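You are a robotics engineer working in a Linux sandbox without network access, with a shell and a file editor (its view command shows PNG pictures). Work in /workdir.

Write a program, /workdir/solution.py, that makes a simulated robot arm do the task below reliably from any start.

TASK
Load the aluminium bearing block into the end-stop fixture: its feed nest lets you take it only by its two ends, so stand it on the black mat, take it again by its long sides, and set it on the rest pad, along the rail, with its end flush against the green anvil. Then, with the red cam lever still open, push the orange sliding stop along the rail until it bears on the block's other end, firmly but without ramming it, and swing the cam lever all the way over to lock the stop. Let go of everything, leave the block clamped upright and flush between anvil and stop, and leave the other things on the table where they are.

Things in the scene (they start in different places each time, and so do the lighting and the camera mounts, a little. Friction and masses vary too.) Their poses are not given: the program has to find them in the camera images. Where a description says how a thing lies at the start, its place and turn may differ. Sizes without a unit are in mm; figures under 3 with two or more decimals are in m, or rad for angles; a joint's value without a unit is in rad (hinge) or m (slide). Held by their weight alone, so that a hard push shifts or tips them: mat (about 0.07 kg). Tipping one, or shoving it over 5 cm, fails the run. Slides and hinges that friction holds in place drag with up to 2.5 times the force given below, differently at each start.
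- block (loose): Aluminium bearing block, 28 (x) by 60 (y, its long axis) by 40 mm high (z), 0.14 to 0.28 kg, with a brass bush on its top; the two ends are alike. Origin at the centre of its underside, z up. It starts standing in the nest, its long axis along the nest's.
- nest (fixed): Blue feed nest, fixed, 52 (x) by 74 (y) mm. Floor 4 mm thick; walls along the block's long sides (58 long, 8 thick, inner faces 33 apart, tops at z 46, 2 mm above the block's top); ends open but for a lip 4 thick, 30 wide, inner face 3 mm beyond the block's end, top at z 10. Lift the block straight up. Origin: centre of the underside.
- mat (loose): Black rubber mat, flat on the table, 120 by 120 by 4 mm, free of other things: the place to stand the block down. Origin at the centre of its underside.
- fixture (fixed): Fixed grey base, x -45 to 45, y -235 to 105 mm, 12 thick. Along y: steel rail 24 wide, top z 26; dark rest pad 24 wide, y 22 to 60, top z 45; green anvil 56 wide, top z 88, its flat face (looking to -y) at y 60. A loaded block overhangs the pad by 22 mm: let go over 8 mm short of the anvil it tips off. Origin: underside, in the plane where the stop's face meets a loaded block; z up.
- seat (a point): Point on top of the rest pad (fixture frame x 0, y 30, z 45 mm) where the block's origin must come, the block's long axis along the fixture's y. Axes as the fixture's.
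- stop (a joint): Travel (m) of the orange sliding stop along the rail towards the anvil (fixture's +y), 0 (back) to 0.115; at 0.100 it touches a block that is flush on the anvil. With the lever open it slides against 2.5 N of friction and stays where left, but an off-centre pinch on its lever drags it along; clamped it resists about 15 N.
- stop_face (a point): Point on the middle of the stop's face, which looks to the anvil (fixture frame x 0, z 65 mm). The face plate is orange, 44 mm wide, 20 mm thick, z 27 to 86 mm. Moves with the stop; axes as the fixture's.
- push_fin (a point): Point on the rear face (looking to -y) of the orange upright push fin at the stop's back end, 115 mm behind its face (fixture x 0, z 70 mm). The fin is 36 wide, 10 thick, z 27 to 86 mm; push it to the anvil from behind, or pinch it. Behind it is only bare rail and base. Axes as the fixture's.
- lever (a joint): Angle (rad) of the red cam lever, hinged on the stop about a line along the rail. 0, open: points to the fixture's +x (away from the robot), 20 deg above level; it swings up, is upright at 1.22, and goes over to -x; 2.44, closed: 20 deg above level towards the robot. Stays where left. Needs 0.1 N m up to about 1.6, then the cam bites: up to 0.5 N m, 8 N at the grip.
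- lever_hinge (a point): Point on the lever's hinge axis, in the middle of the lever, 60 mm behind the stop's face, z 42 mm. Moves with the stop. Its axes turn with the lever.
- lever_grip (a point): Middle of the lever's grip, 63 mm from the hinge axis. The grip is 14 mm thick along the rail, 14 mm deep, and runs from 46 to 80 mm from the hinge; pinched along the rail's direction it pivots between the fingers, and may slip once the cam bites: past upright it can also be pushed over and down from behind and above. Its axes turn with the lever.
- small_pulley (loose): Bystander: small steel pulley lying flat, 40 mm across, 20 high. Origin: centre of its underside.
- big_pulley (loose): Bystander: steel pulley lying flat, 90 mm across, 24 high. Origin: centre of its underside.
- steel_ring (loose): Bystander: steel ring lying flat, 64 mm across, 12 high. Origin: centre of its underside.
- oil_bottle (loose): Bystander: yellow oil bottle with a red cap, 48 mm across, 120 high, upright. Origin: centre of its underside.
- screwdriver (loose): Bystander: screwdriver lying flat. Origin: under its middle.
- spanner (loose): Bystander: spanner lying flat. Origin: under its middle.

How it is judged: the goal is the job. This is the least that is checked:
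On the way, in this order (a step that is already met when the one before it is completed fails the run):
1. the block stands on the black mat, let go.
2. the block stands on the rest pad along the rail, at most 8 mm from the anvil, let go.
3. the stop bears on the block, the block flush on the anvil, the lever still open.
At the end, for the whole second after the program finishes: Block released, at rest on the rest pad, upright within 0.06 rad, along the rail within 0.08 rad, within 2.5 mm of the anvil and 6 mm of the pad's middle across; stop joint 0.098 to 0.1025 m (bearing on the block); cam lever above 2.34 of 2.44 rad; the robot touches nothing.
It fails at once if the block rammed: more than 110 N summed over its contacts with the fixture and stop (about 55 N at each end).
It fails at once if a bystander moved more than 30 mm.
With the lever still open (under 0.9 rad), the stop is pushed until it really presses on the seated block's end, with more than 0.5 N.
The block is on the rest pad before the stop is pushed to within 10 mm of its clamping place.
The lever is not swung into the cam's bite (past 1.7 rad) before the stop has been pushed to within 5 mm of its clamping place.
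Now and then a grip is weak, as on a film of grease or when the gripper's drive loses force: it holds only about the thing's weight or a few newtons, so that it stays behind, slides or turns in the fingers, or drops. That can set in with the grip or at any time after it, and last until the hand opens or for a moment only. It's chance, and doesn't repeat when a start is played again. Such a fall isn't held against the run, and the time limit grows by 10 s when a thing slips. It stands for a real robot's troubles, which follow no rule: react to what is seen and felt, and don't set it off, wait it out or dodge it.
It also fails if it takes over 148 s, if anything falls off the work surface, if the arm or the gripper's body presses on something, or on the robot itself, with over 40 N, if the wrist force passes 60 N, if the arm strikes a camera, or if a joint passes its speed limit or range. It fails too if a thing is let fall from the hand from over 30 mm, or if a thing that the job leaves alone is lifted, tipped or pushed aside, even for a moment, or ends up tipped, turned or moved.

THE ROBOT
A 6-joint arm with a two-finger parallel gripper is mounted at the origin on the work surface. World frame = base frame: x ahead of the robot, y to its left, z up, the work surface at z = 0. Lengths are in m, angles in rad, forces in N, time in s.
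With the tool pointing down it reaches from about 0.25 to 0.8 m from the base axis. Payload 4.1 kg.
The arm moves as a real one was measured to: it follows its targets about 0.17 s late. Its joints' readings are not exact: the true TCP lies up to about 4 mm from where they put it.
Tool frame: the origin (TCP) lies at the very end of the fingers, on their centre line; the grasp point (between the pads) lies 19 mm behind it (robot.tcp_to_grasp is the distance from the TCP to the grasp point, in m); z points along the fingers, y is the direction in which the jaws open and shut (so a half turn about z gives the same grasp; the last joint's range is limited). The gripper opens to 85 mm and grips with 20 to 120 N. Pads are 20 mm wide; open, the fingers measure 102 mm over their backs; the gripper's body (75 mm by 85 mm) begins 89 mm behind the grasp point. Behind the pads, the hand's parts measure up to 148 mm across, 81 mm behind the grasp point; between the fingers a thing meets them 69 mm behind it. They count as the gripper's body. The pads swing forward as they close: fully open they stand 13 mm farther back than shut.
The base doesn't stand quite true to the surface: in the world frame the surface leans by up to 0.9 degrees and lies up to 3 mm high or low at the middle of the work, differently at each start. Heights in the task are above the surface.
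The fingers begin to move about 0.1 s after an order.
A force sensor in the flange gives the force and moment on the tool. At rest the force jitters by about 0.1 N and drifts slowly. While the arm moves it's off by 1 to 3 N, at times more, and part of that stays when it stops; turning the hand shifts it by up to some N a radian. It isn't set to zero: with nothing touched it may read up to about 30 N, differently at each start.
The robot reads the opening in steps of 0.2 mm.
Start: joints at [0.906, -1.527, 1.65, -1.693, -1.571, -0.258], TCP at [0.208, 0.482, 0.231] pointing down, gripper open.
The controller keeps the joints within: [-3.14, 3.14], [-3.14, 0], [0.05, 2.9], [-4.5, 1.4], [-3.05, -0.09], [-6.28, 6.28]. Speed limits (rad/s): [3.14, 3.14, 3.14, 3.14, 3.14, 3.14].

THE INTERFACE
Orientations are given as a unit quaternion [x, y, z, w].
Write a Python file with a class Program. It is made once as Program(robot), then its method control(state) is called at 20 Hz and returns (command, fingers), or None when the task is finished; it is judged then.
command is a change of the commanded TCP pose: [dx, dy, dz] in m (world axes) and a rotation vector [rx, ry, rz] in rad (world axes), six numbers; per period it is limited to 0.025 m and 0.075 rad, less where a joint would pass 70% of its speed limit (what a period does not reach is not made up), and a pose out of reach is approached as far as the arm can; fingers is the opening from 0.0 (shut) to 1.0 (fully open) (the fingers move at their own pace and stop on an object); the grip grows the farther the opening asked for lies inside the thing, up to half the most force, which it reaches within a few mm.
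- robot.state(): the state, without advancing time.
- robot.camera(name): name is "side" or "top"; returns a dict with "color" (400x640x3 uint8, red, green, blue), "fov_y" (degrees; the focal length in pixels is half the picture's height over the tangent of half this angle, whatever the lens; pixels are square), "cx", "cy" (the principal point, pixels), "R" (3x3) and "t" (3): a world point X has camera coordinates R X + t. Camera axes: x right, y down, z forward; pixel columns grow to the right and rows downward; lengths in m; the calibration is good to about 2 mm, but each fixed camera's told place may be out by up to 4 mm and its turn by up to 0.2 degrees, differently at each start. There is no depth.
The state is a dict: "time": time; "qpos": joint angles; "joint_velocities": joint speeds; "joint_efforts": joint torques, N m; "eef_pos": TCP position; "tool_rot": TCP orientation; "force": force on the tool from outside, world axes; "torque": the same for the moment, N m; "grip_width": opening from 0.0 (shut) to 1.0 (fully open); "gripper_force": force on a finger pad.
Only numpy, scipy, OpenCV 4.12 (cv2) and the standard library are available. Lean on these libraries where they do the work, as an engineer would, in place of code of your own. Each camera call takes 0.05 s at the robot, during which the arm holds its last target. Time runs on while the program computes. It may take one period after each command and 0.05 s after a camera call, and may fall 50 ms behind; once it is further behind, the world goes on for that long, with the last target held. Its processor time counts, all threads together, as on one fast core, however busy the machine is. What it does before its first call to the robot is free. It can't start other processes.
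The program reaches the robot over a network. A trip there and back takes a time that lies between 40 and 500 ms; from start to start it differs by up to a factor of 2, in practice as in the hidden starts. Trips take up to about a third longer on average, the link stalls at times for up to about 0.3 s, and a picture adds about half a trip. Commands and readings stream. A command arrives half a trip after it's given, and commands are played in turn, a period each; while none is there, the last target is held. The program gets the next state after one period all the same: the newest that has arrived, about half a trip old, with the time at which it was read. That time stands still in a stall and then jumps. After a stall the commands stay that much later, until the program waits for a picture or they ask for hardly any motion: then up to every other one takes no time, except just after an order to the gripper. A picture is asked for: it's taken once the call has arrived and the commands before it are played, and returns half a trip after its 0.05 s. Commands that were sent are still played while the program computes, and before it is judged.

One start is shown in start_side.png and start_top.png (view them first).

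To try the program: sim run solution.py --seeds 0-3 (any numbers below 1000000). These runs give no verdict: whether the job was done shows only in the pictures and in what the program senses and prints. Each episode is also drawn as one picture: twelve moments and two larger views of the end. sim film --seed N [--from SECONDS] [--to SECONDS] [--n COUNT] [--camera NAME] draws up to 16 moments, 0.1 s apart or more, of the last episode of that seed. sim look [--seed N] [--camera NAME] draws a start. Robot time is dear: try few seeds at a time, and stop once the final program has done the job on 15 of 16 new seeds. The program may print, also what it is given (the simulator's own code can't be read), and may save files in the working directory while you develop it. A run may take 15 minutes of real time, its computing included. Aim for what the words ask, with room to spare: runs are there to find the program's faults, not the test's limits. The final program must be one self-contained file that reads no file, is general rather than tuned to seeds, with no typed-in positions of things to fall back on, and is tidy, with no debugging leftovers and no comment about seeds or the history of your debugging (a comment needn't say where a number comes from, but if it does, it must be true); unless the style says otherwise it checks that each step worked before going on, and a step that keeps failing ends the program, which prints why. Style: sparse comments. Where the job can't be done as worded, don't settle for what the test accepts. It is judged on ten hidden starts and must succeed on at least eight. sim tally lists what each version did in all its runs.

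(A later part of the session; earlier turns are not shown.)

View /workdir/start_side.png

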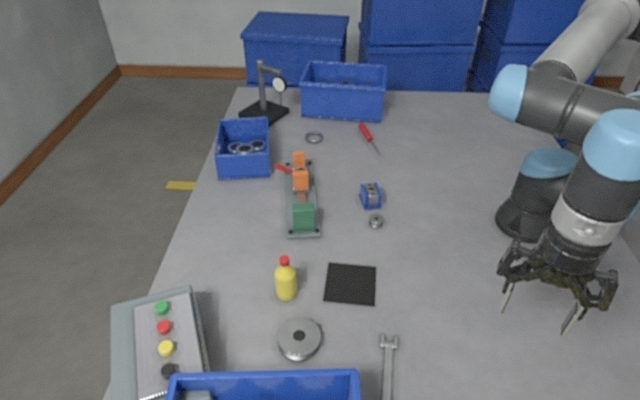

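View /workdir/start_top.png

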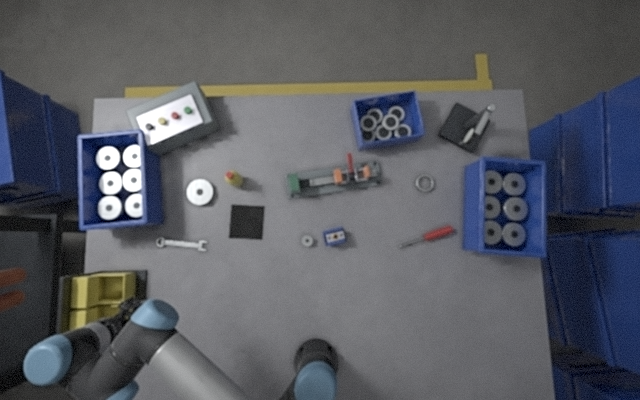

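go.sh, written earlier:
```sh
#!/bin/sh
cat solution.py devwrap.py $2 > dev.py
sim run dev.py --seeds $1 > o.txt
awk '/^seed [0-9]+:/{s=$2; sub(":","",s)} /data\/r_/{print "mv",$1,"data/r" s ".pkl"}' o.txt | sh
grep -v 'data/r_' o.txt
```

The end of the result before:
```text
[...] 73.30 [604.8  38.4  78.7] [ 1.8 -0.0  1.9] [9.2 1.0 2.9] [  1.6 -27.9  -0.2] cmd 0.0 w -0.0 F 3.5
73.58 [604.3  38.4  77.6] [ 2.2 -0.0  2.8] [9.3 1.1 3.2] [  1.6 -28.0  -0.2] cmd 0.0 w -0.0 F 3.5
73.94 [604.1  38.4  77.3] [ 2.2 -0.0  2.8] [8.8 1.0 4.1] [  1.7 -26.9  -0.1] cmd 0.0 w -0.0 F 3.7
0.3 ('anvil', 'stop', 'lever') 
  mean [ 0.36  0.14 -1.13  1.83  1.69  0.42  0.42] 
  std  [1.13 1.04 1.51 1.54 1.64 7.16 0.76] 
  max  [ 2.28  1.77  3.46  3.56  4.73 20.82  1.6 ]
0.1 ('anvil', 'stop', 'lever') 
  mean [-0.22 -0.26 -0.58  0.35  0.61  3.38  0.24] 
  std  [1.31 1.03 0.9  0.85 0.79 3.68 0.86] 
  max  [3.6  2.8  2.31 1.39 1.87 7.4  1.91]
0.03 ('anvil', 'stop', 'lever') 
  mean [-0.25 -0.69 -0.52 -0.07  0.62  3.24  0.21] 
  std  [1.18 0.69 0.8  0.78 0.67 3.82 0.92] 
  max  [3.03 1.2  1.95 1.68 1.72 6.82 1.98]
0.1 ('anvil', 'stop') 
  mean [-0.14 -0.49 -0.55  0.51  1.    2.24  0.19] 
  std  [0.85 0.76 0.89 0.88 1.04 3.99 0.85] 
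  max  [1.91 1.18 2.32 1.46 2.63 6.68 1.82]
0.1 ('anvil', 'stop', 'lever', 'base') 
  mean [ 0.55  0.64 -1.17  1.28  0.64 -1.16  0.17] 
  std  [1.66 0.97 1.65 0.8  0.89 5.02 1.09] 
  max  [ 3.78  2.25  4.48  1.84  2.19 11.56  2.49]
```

```bash
cd /workdir; cat > ed.py <<'E'
s=open('solution.py').read()
def rep(a,b):
    global s
    assert s.count(a)==1,(s.count(a),a)
    s=s.replace(a,b)
def between(a,b,new):
    global s
    i=s.index(a); j=s.index(b,i) if b else len(s); s=s[:i]+new+s[j:]
def save(): open('solution.py','w').write(s)
E
python3 - <<'E'
from ed import *
rep('''        self.fixture, (self.travel, self.lever) = self.survey(
            lambda p: fixture_boxes(*p), [*place, self.travel, 0.2], [MM, 0.02], ("anvil", "stop", "lever"), 0.3)
''','''        self.lever = 0
        self.fixture, (self.travel,) = self.survey(
            lambda p: fixture_boxes(*p, self.lever), spot_fixture(top), [MM], ("anvil", "stop"), 0.07)
''')
rep("        *place, self.travel = spot_fixture(top)\n","")
rep('[self.travel], [MM], ("stop",), 0.3, 2)','[self.travel], [MM], ("stop",), 0.05, 2)')
rep('''* np.float32((1, 2))
''','''* np.float32((1, 2))
        image[..., 0] = np.minimum(image[..., 0], 1.05 * np.percentile(image[..., 0], 95))  # glints
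''')
between("        if score < 0.65:","    def bright_newcomer",'''        if score < 0.6:
            return None
        around = self.boxes_around(guess.p)

        def boxes(x, y, yaw):
            return around + placed(BLOCK, turn(UP * yaw), np.array([x, y, guess.p[2]]))

        x, y, yaw = fit([top], lambda p: boxes(*p), [*face.p[:2], heading(face.R[:, 0])], [MM, MM, 0.02], ("block",), 1, 2)
        score, face = spot_top_face(side, at_height([x, y], face.p[2]), [turn(UP * yaw)], 28)
        if score > 0.55:
            if np.hypot(*(face.p[:2] - (x, y))) > 14 * MM:  # it stands at another height
                return None
            x = (x + fit([side], lambda p: boxes(*p, yaw), face.p[:2], [MM, MM], ("bush", "hole"), 1, 2)[0]) / 2
        return Pose(turn(UP * yaw), np.array([x, y, guess.p[2]]))

''')
rep("        if score < 0.5:\n","        if score < 0.42:\n")
rep('''        if (yield from arm.probe(arm.p + along * 16 * MM, zero, 3.5, 3 * MM, 0.007)):
            yield from arm.move(arm.p + along * ((arm.state["eef_pos"] - arm.p) @ along - 0.1 * MM))
            yield from arm.wait(0.3)
        yield from self.set_down(tcp[2], zero)
        yield from arm.release(50 * MM)
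''','''        if (yield from arm.probe(arm.p + along * 17 * MM, zero, 3.5, 3 * MM, 0.007)):
            flex = (zero - (yield from arm.settle())) @ along * 0.03 * MM
            yield from arm.move(arm.p + along * ((arm.state["eef_pos"] - arm.p) @ along - flex))
            yield from arm.wait(0.3)
        yield from self.set_down(tcp[2], zero)
        left = Pose(arm.R, arm.p)
        yield from arm.release(50 * MM)
        return left
''')
rep("            left = None\n","")
rep("                yield from self.attempt(self.to_pad(block, goal))","                left = yield from self.attempt(self.to_pad(block, goal))")
rep('''        yield from arm.probe(push_at(LOCKED + 0.2), zero, 24, 3.5 * MM, 0.004)
''','''        in_the_cam = yield from arm.settle()
        end = push_at(LOCKED + 0.2)
        sag = (arm.p - arm.state["eef_pos"]) @ unit(end - arm.p)
        if np.linalg.norm(in_the_cam - zero) < 28:
            yield from arm.probe(end, in_the_cam, 10, max(sag, 1.5 * MM) + 2.2 * MM, 0.003)
''')
save()
E
cat > drop.py <<'E'

_carry=_P.carry
def carry(s,held,goal):
    arm=s.arm; s.n=getattr(s,'n',0)+1
    mode=MODES[int(abs(s.scene.first[0].t[0])*1e7)%len(MODES)]
    if s.n==1: print('MODE',mode)
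    if mode=='side' and s.n==1 or mode=='end' and s.n==2:
        ax=held.R.T@np.array([0,1,0.]); k=int(np.abs(ax).argmax())
        yield from arm.move(at_height(arm.p,.09),speed=.1)
        p=s.scene.mat.p+(np.array([-.02,.0,0]))
        yield from arm.move(at_height(p,.09),turn(UP*.7)@arm.R,speed=.25)
        yield from arm.move(at_height(p,.036),turn(arm.R[:,1]*(0.95 if k==1 else 1.15))@arm.R,speed=.1); yield from arm.wait(.5)
        yield from arm.release(arm.holding+.02); raise Setback('laid')
    g=_carry(s,held,goal); i=0
    when={'a':(1,45),'b':(2,40),'c':(2,55),'d':(1,28)}.get(mode,(0,0))
    while True:
        try: next(g)
        except StopIteration as e: return e.value
        i+=1
        x=within(s.scene.fixture,arm.p)[0]
        if (s.n,i)==when or (mode=='f' and s.n==2 and x>-14):
            arm.opening=arm.holding+.001; s.dropt=0
        if hasattr(s,'dropt') and s.dropt is not None:
            s.dropt+=1
            if s.dropt==5: arm.opening=opening_for(arm.holding,FIRM_GRIP); s.dropt=None
        yield
_P.carry=carry
MODES=['a','b','d','f','side','side','f','b']
E
./go.sh 12-19 drop.py | grep -v "read_\|probe"
```

```text
seed 12: ran (64.33 s, 0.9 s of it while the program computed)
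  peaks (forces smoothed over 0.04 s; joint_speed as a share of its limit): {'wrist_N': 24.45, 'joint_speed': 0.42}
  printed:
      7.7 grip 57.5 48.0
    MODE a
    setback at 11 s: the grip was lost
     12.4 find_block [440.6 167.5  24. ] fix [-209.7  -64.7   24. ] yaw 0.105 up [0. 0. 1.]
     19.2 grip 25.5 43.3
     22.4 held_block [-0.9 23.1 90. ]
     22.4 calibrate [ 0.9 -0.1  0. ]
     33.0 find_block [658.4 244.3  65. ] fix [ 1.1 29.7 65. ] yaw 0.018 up [0. 0. 1.]
     33.0 calibrate [-0.2  0.  -0. ]
     43.7 push_stop [  0.  -62.8  42. ]
     46.9 grip 13.3 11.0
     61.4 find_block [658.8 244.3  65. ] fix [ 1.4 29.7 65. ] yaw 0.017 up [0. 0. 1.]
    done: the block is clamped
seed 13: stopped at 12.02 s: the arm or the gripper's body pressed on something with over 40 N (12.02 s, 0.28 s of it while the program computed)
  peaks (forces smoothed over 0.04 s; joint_speed as a share of its limit): {'wrist_N': 11.69, 'joint_speed': 0.41}
  printed:
      7.0 grip 57.5 46.6
    MODE side
seed 14: ran (106.42 s, 3.82 s of it while the program computed)
  peaks (forces smoothed over 0.04 s; joint_speed as a share of its limit): {'wrist_N': 15.59, 'joint_speed': 0.49}
  printed:
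      6.3 grip 57.5 44.5
    MODE f
     14.9 find_block [ 422.1 -137.8   24. ] fix [-181.4  -45.9   24. ] yaw 0.010 up [0. 0. 1.]
     14.9 calibrate [ 0.3 -3.  -0. ]
     21.7 grip 25.5 44.0
     24.7 held_block None
    setback at 27 s: the grip was lost
     29.3 stray_block STRAY
     29.3 find_block [432.4 513.2  20. ] fix [-98.2 599.8  20. ] yaw 0.341 up [-0.  0. -1.]
    setback at 39 s: the fingers got no firm hold
     42.5 stray_block STRAY
     42.5 find_block [432.5 513.1  20. ] fix [-98.2 599.7  20. ] yaw 0.355 up [-0.  0. -1.]
    setback at 51 s: the fingers got no firm hold
     54.5 stray_block STRAY
     54.5 find_block [432.6 513.2  20. ] fix [-98.  599.8  20. ] yaw 0.362 up [-0.  0. -1.]
    setback at 63 s: the fingers got no firm hold
     66.5 stray_block STRAY
     66.5 find_block [432.7 513.2  20. ] fix [-98.  599.9  20. ] yaw 0.356 up [-0.  0. -1.]
    setback at 75 s: the fingers got no firm hold
     78.7 stray_block STRAY
     78.7 find_block [432.7 513.2  20. ] fix [-98.  599.9  20. ] yaw 0.358 up [-0.  0. -1.]
    setback at 88 s: the fingers got no firm hold
     91.1 stray_block STRAY
     91.1 find_block [432.6 513.3  20. ] fix [-98.  599.9  20. ] yaw 0.358 up [-0.  0. -1.]
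    setback at 100 s: the fingers got no firm hold
    103.2 stray_block STRAY
    103.2 find_block [432.6 513.   20. ] fix [-98.1 599.7  20. ] yaw 0.367 up [-0.  0. -1.]
    stopped: the block could not be set on the rest pad
seed 15: ran (99.77 s, 1.91 s of it while the program computed)
  peaks (forces smoothed over 0.04 s; joint_speed as a share of its limit): {'wrist_N': 34.43, 'joint_speed': 0.53}
  printed:
      7.1 grip 57.5 44.7
    MODE b
     16.3 find_block [ 436.8 -205.3   24. ] fix [-172.7 -246.5   24. ] yaw 0.017 up [0. 0. 1.]
     16.3 calibrate [ 0.1 -3.6  0. ]
     23.1 grip 25.5 40.1
    setback at 26 s: the grip was lost
     27.7 stray_block STRAY
     27.7 find_block [504.3 -21.   13.4] fix [-98.4 -64.9  13.4] yaw -0.150 up [ 0.9  0.1 -0.5]
     35.1 grip 57.5 48.7
     45.4 stray_block STRAY
     45.4 find_block [ 434.1 -195.    24. ] fix [-175.  -236.1   24. ] yaw -1.501 up [0. 0. 1.]
     52.4 grip 25.5 40.5
     56.7 held_block [-1.8 27.5 90. ]
     56.7 calibrate [ 1.9 -3.5  0. ]
     66.4 find_block [599.2  76.5  65. ] fix [ 0.1 29.  65. ] yaw 0.026 up [0. 0. 1.]
     66.4 calibrate [ 1.8 -3.5 -0. ]
     78.6 push_stop [  0.  -59.4  42. ]
     81.8 grip 13.3 11.3
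     96.9 find_block [599.2  76.6  65. ] fix [ 0.1 29.1 65. ] yaw 0.042 up [0. 0. 1.]
    done: the block is clamped
seed 16: stopped at 26.03 s: the force at the wrist passed 60 N (26.03 s, 0.38 s of it while the program computed)
  peaks (forces smoothed over 0.04 s; joint_speed as a share of its limit): {'wrist_N': 60.98, 'joint_speed': 0.48}
  printed:
      5.7 grip 57.5 48.0
    MODE f
     14.3 find_block [ 406.8 -181.2   24. ] fix [-217.5 -177.5   24. ] yaw 0.007 up [0. 0. 1.]
     14.3 calibrate [-0.5  3.   0. ]
     20.7 grip 25.5 47.5
     24.8 held_block None
seed 17: ran (101.99 s, 2.51 s of it while the program computed)
  peaks (forces smoothed over 0.04 s; joint_speed as a share of its limit): {'wrist_N': 28.03, 'joint_speed': 0.48}
  printed:
      7.3 grip 57.5 46.0
    MODE d
    setback at 9 s: the grip was lost
     11.1 stray_block STRAY
     11.1 find_block [428.2 -34.9  29. ] fix [-138.5 -131.9   29. ] yaw -0.059 up [-0.   1.   0.2]
     18.1 grip 25.7 51.8
    setback at 19 s: the grip was lost
     21.0 stray_block STRAY
     21.0 find_block [428.5 -39.4  30. ] fix [-137.7 -136.3   30. ] yaw 0.000 up [-0.  1.  0.]
     27.0 grip 25.7 50.9
     34.8 stray_block STRAY
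     34.8 find_block [406.9 133.1  34. ] fix [-177.9   32.8   34. ] yaw -0.000 up [ 0.  1. -0.]
     42.1 grip 25.7 52.7
     53.5 find_block [405.2 133.8  24. ] fix [-179.7   33.3   24. ] yaw -0.096 up [0. 0. 1.]
     53.5 calibrate [ 4.  0. -0.]
     59.0 grip 25.5 45.9
     61.9 held_block [ 0.9 20.4 90. ]
     61.9 calibrate [ 3.1  0.1 -0. ]
     72.3 find_block [585.  111.3  65. ] fix [ 1.5 30.5 65. ] yaw 0.016 up [0. 0. 1.]
     72.3 calibrate [ 1.6  0.3 -0. ]
     82.3 push_stop [ -0.  -64.3  42. ]
     85.4 grip 13.3 11.5
     99.1 find_block [585.1 111.5  65. ] fix [ 1.6 30.7 65. ] yaw 0.005 up [0. 0. 1.]
    done: the block is clamped
seed 18: stopped at 52.15 s: the force at the wrist passed 60 N (52.15 s, 2.04 s of it while the program computed)
  peaks (forces smoothed over 0.04 s; joint_speed as a share of its limit): {'wrist_N': 60.92, 'joint_speed': 0.5}
  printed:
      7.2 grip 57.5 47.3
    MODE f
     16.9 find_block [ 477.2 -118.7   24. ] fix [-147.6 -214.1   24. ] yaw 0.008 up [0. 0. 1.]
     16.9 calibrate [ 0.2 -2.6  0. ]
     24.4 grip 25.5 44.8
     28.6 held_block None
    setback at 32 s: the grip was lost
     33.9 stray_block STRAY
     33.9 find_block [617.9 115.2  45. ] fix [ 8.2 10.  45. ] yaw -0.813 up [-0.  0. -1.]
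    setback at 42 s: the fingers got no firm hold
     44.8 stray_block STRAY
     44.8 find_block [626.5 103.9  25. ] fix [16.  -1.8 25. ] yaw 0.087 up [-1. -0.  0.]
seed 19: ran (87.2 s, 0.95 s of it while the program computed)
  peaks (forces smoothed over 0.04 s; joint_speed as a share of its limit): {'wrist_N': 36.63, 'joint_speed': 0.63}
  printed:
      7.7 grip 57.5 44.5
    MODE f
     17.7 find_block [541.2 291.3  24. ] fix [-29.9 227.4  24. ] yaw 0.004 up [0. 0. 1.]
     17.7 calibrate [ 0.  -3.9 -0. ]
     24.2 grip 25.5 46.3
     28.6 held_block None
     39.7 find_block [576.3  90.8  65. ] fix [ 4.  26.8 65. ] yaw -0.012 up [0. 0. 1.]
     39.7 calibrate [-4.  -3.9 -0. ]
     45.2 grip 25.5 44.8
     46.6 held_block [-0.1 21.6 90. ]
     46.6 calibrate [-4.  -3.9 -0. ]
     56.6 find_block [572.7  94.5  65. ] fix [ 0.5 30.4 65. ] yaw -0.021 up [0. 0. 1.]
     56.6 calibrate [-4.5 -3.9 -0. ]
     67.3 push_stop [ -0.  -58.4  42. ]
     70.5 grip 13.3 11.3
     84.5 find_block [572.8  94.3  65. ] fix [ 0.6 30.2 65. ] yaw -0.016 up [0. 0. 1.]
    done: the block is clamped
seed 12 drawn, picture: /workdir/pics/film_40_12.png
seed 13 drawn, picture: /workdir/pics/film_40_13.png
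seed 14 drawn, picture: /workdir/pics/film_40_14.png
seed 15 drawn, picture: /workdir/pics/film_40_15.png
seed 16 drawn, picture: /workdir/pics/film_40_16.png
seed 17 drawn, picture: /workdir/pics/film_40_17.png
seed 18 drawn, picture: /workdir/pics/film_40_18.png
seed 19 drawn, picture: /workdir/pics/film_40_19.png
8 run
```

```bash
cd /workdir; cat > t9.py <<'E'
from t7 import *
rows=[]
for s,ks,p in ((14,[2],None),(18,[2,3],None),(15,[2,3],[.504,-.021,.02]),(17,[1,2],[.428,-.035,.02]),(17,[3],[.407,.133,.02])):
    d,P,H=load(s); S=Scene(P[0]); q=point(S.fixture,0,10,40) if p is None else np.array(p)
    for k in ks:
        if s==15 and k==3: q=S.mat.p
        rows.append(np.vstack([crop(P[k][0],q,30,300),crop(P[k][1],q,40,300)]))
cv2.imwrite('pics/o.png',np.vstack([np.hstack(rows[:4]),np.hstack(rows[4:])])[...,::-1])
E
python3 t9.py; sim film --seed 13 --from 10.5 --to 12.1 --n 4; sim film --seed 16 --from 23 --to 26.1 --n 8
```

View /workdir/pics/o.png

View /workdir/pics/film_40_13.png

```text
picture: /workdir/pics/part_0_13.png
picture: /workdir/pics/part_1_16.png
Traceback (most recent call last):
  File "/workdir/t9.py", line 4, in <module>
    d,P,H=load(s); S=Scene(P[0]); q=point(S.fixture,0,10,40) if p is None else np.array(p)
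          ~~~~^^^
  File "/workdir/t7.py", line 5, in load
    d=pickle.load(open(f'data/r{s}.pkl','rb')); sh=d['shots']; pairs=[];held=[];i=0
                  ~~~~^^^^^^^^^^^^^^^^^^^^^^^
FileNotFoundError: [Errno 2] No such file or directory: 'data/r18.pkl'
```

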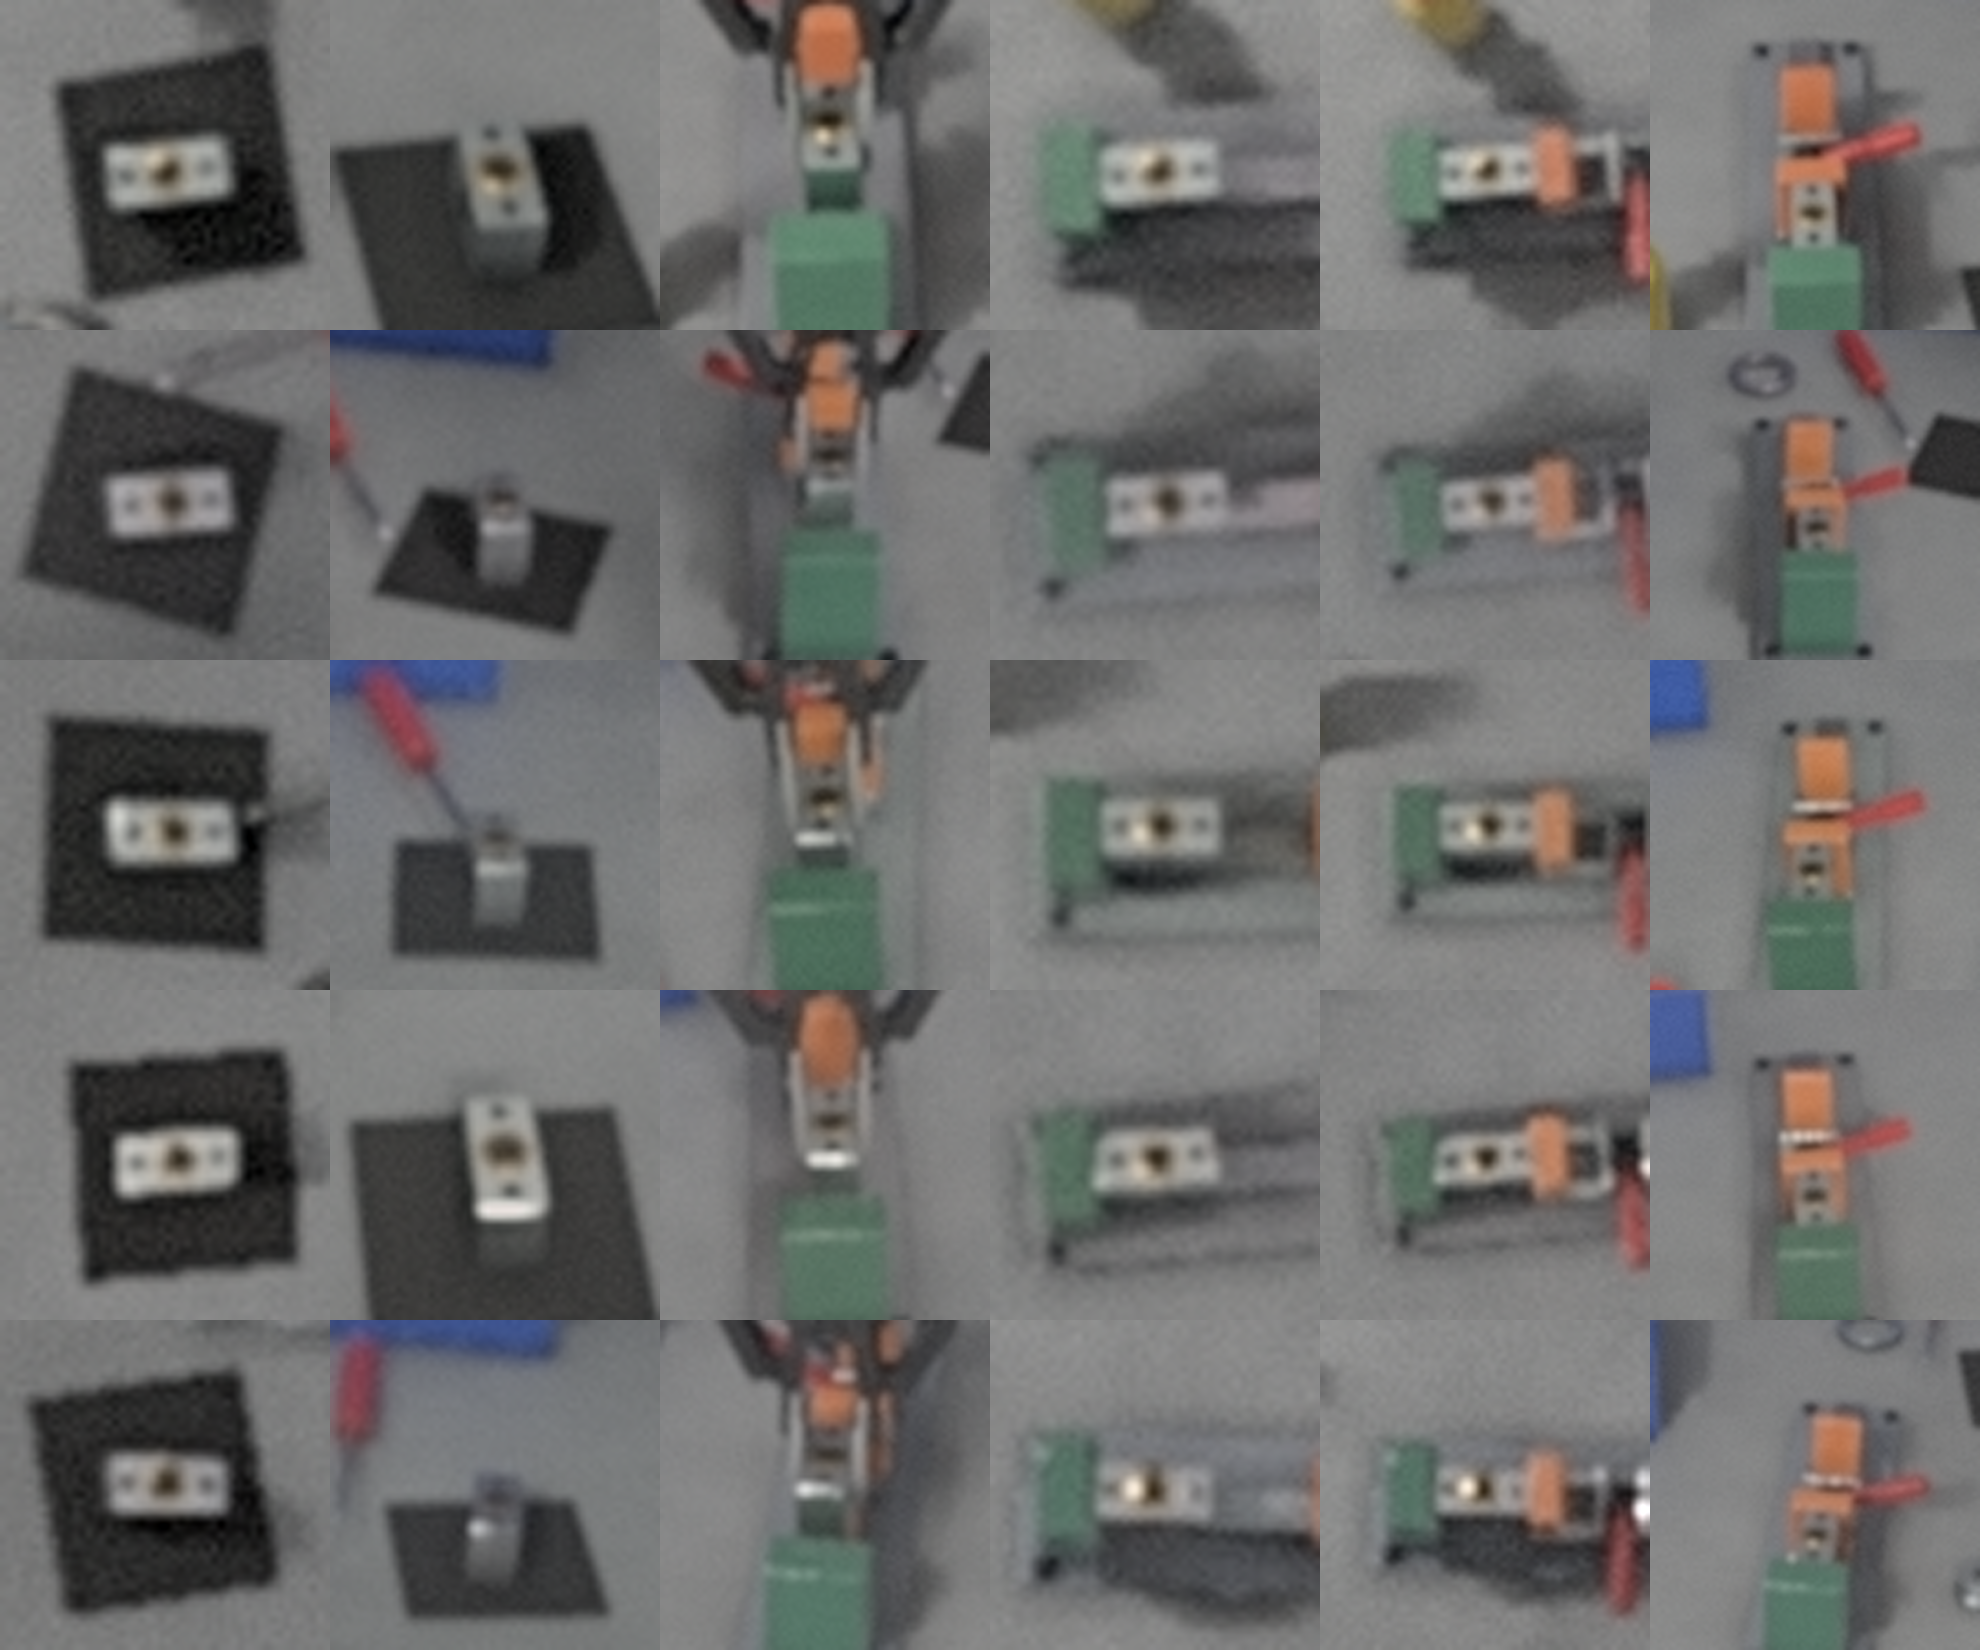

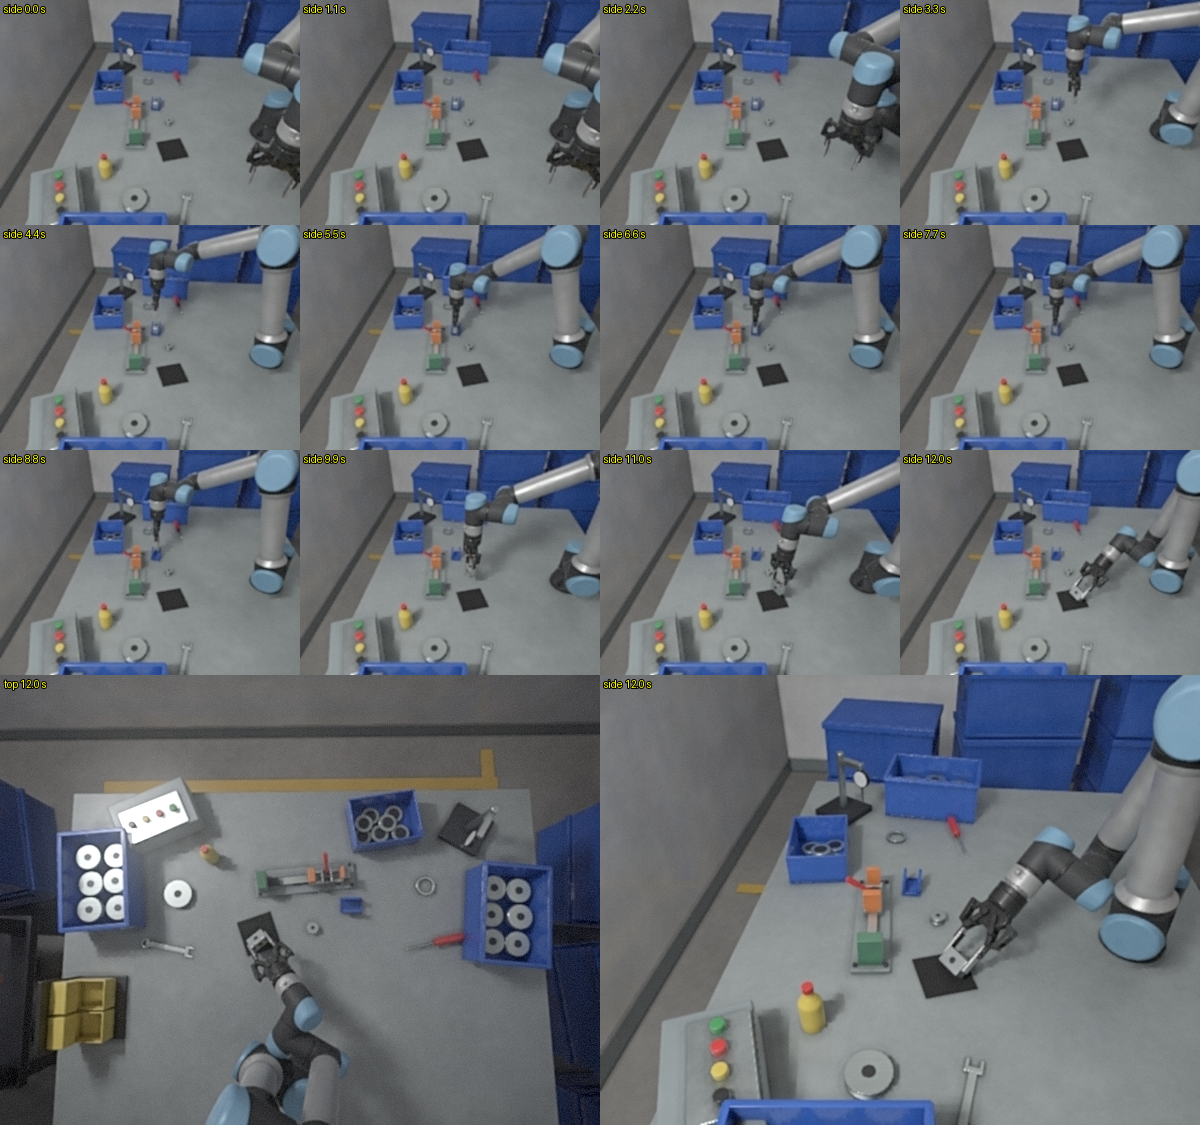

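```bash
cd /workdir; sed -i 's/(18,\[2,3\],None),/(19,[2],None),(12,[1],[.44,.167,.02]),/' t9.py; python3 t9.py; python3 - <<'E'
import cv2,numpy as np
a=cv2.imread('pics/film_40_16.png');b=cv2.imread('pics/film_40_18.png')
cv2.imwrite('pics/o2.png',np.vstack([cv2.resize(np.hstack([x[830:980,200:400],x[830:980,770:970]]),None,fx=4,fy=4,interpolation=cv2.INTER_CUBIC) for x in(a,b)]))
E
```

View /workdir/pics/o.png

View /workdir/pics/film_40_18.png

View /workdir/pics/part_1_16.png

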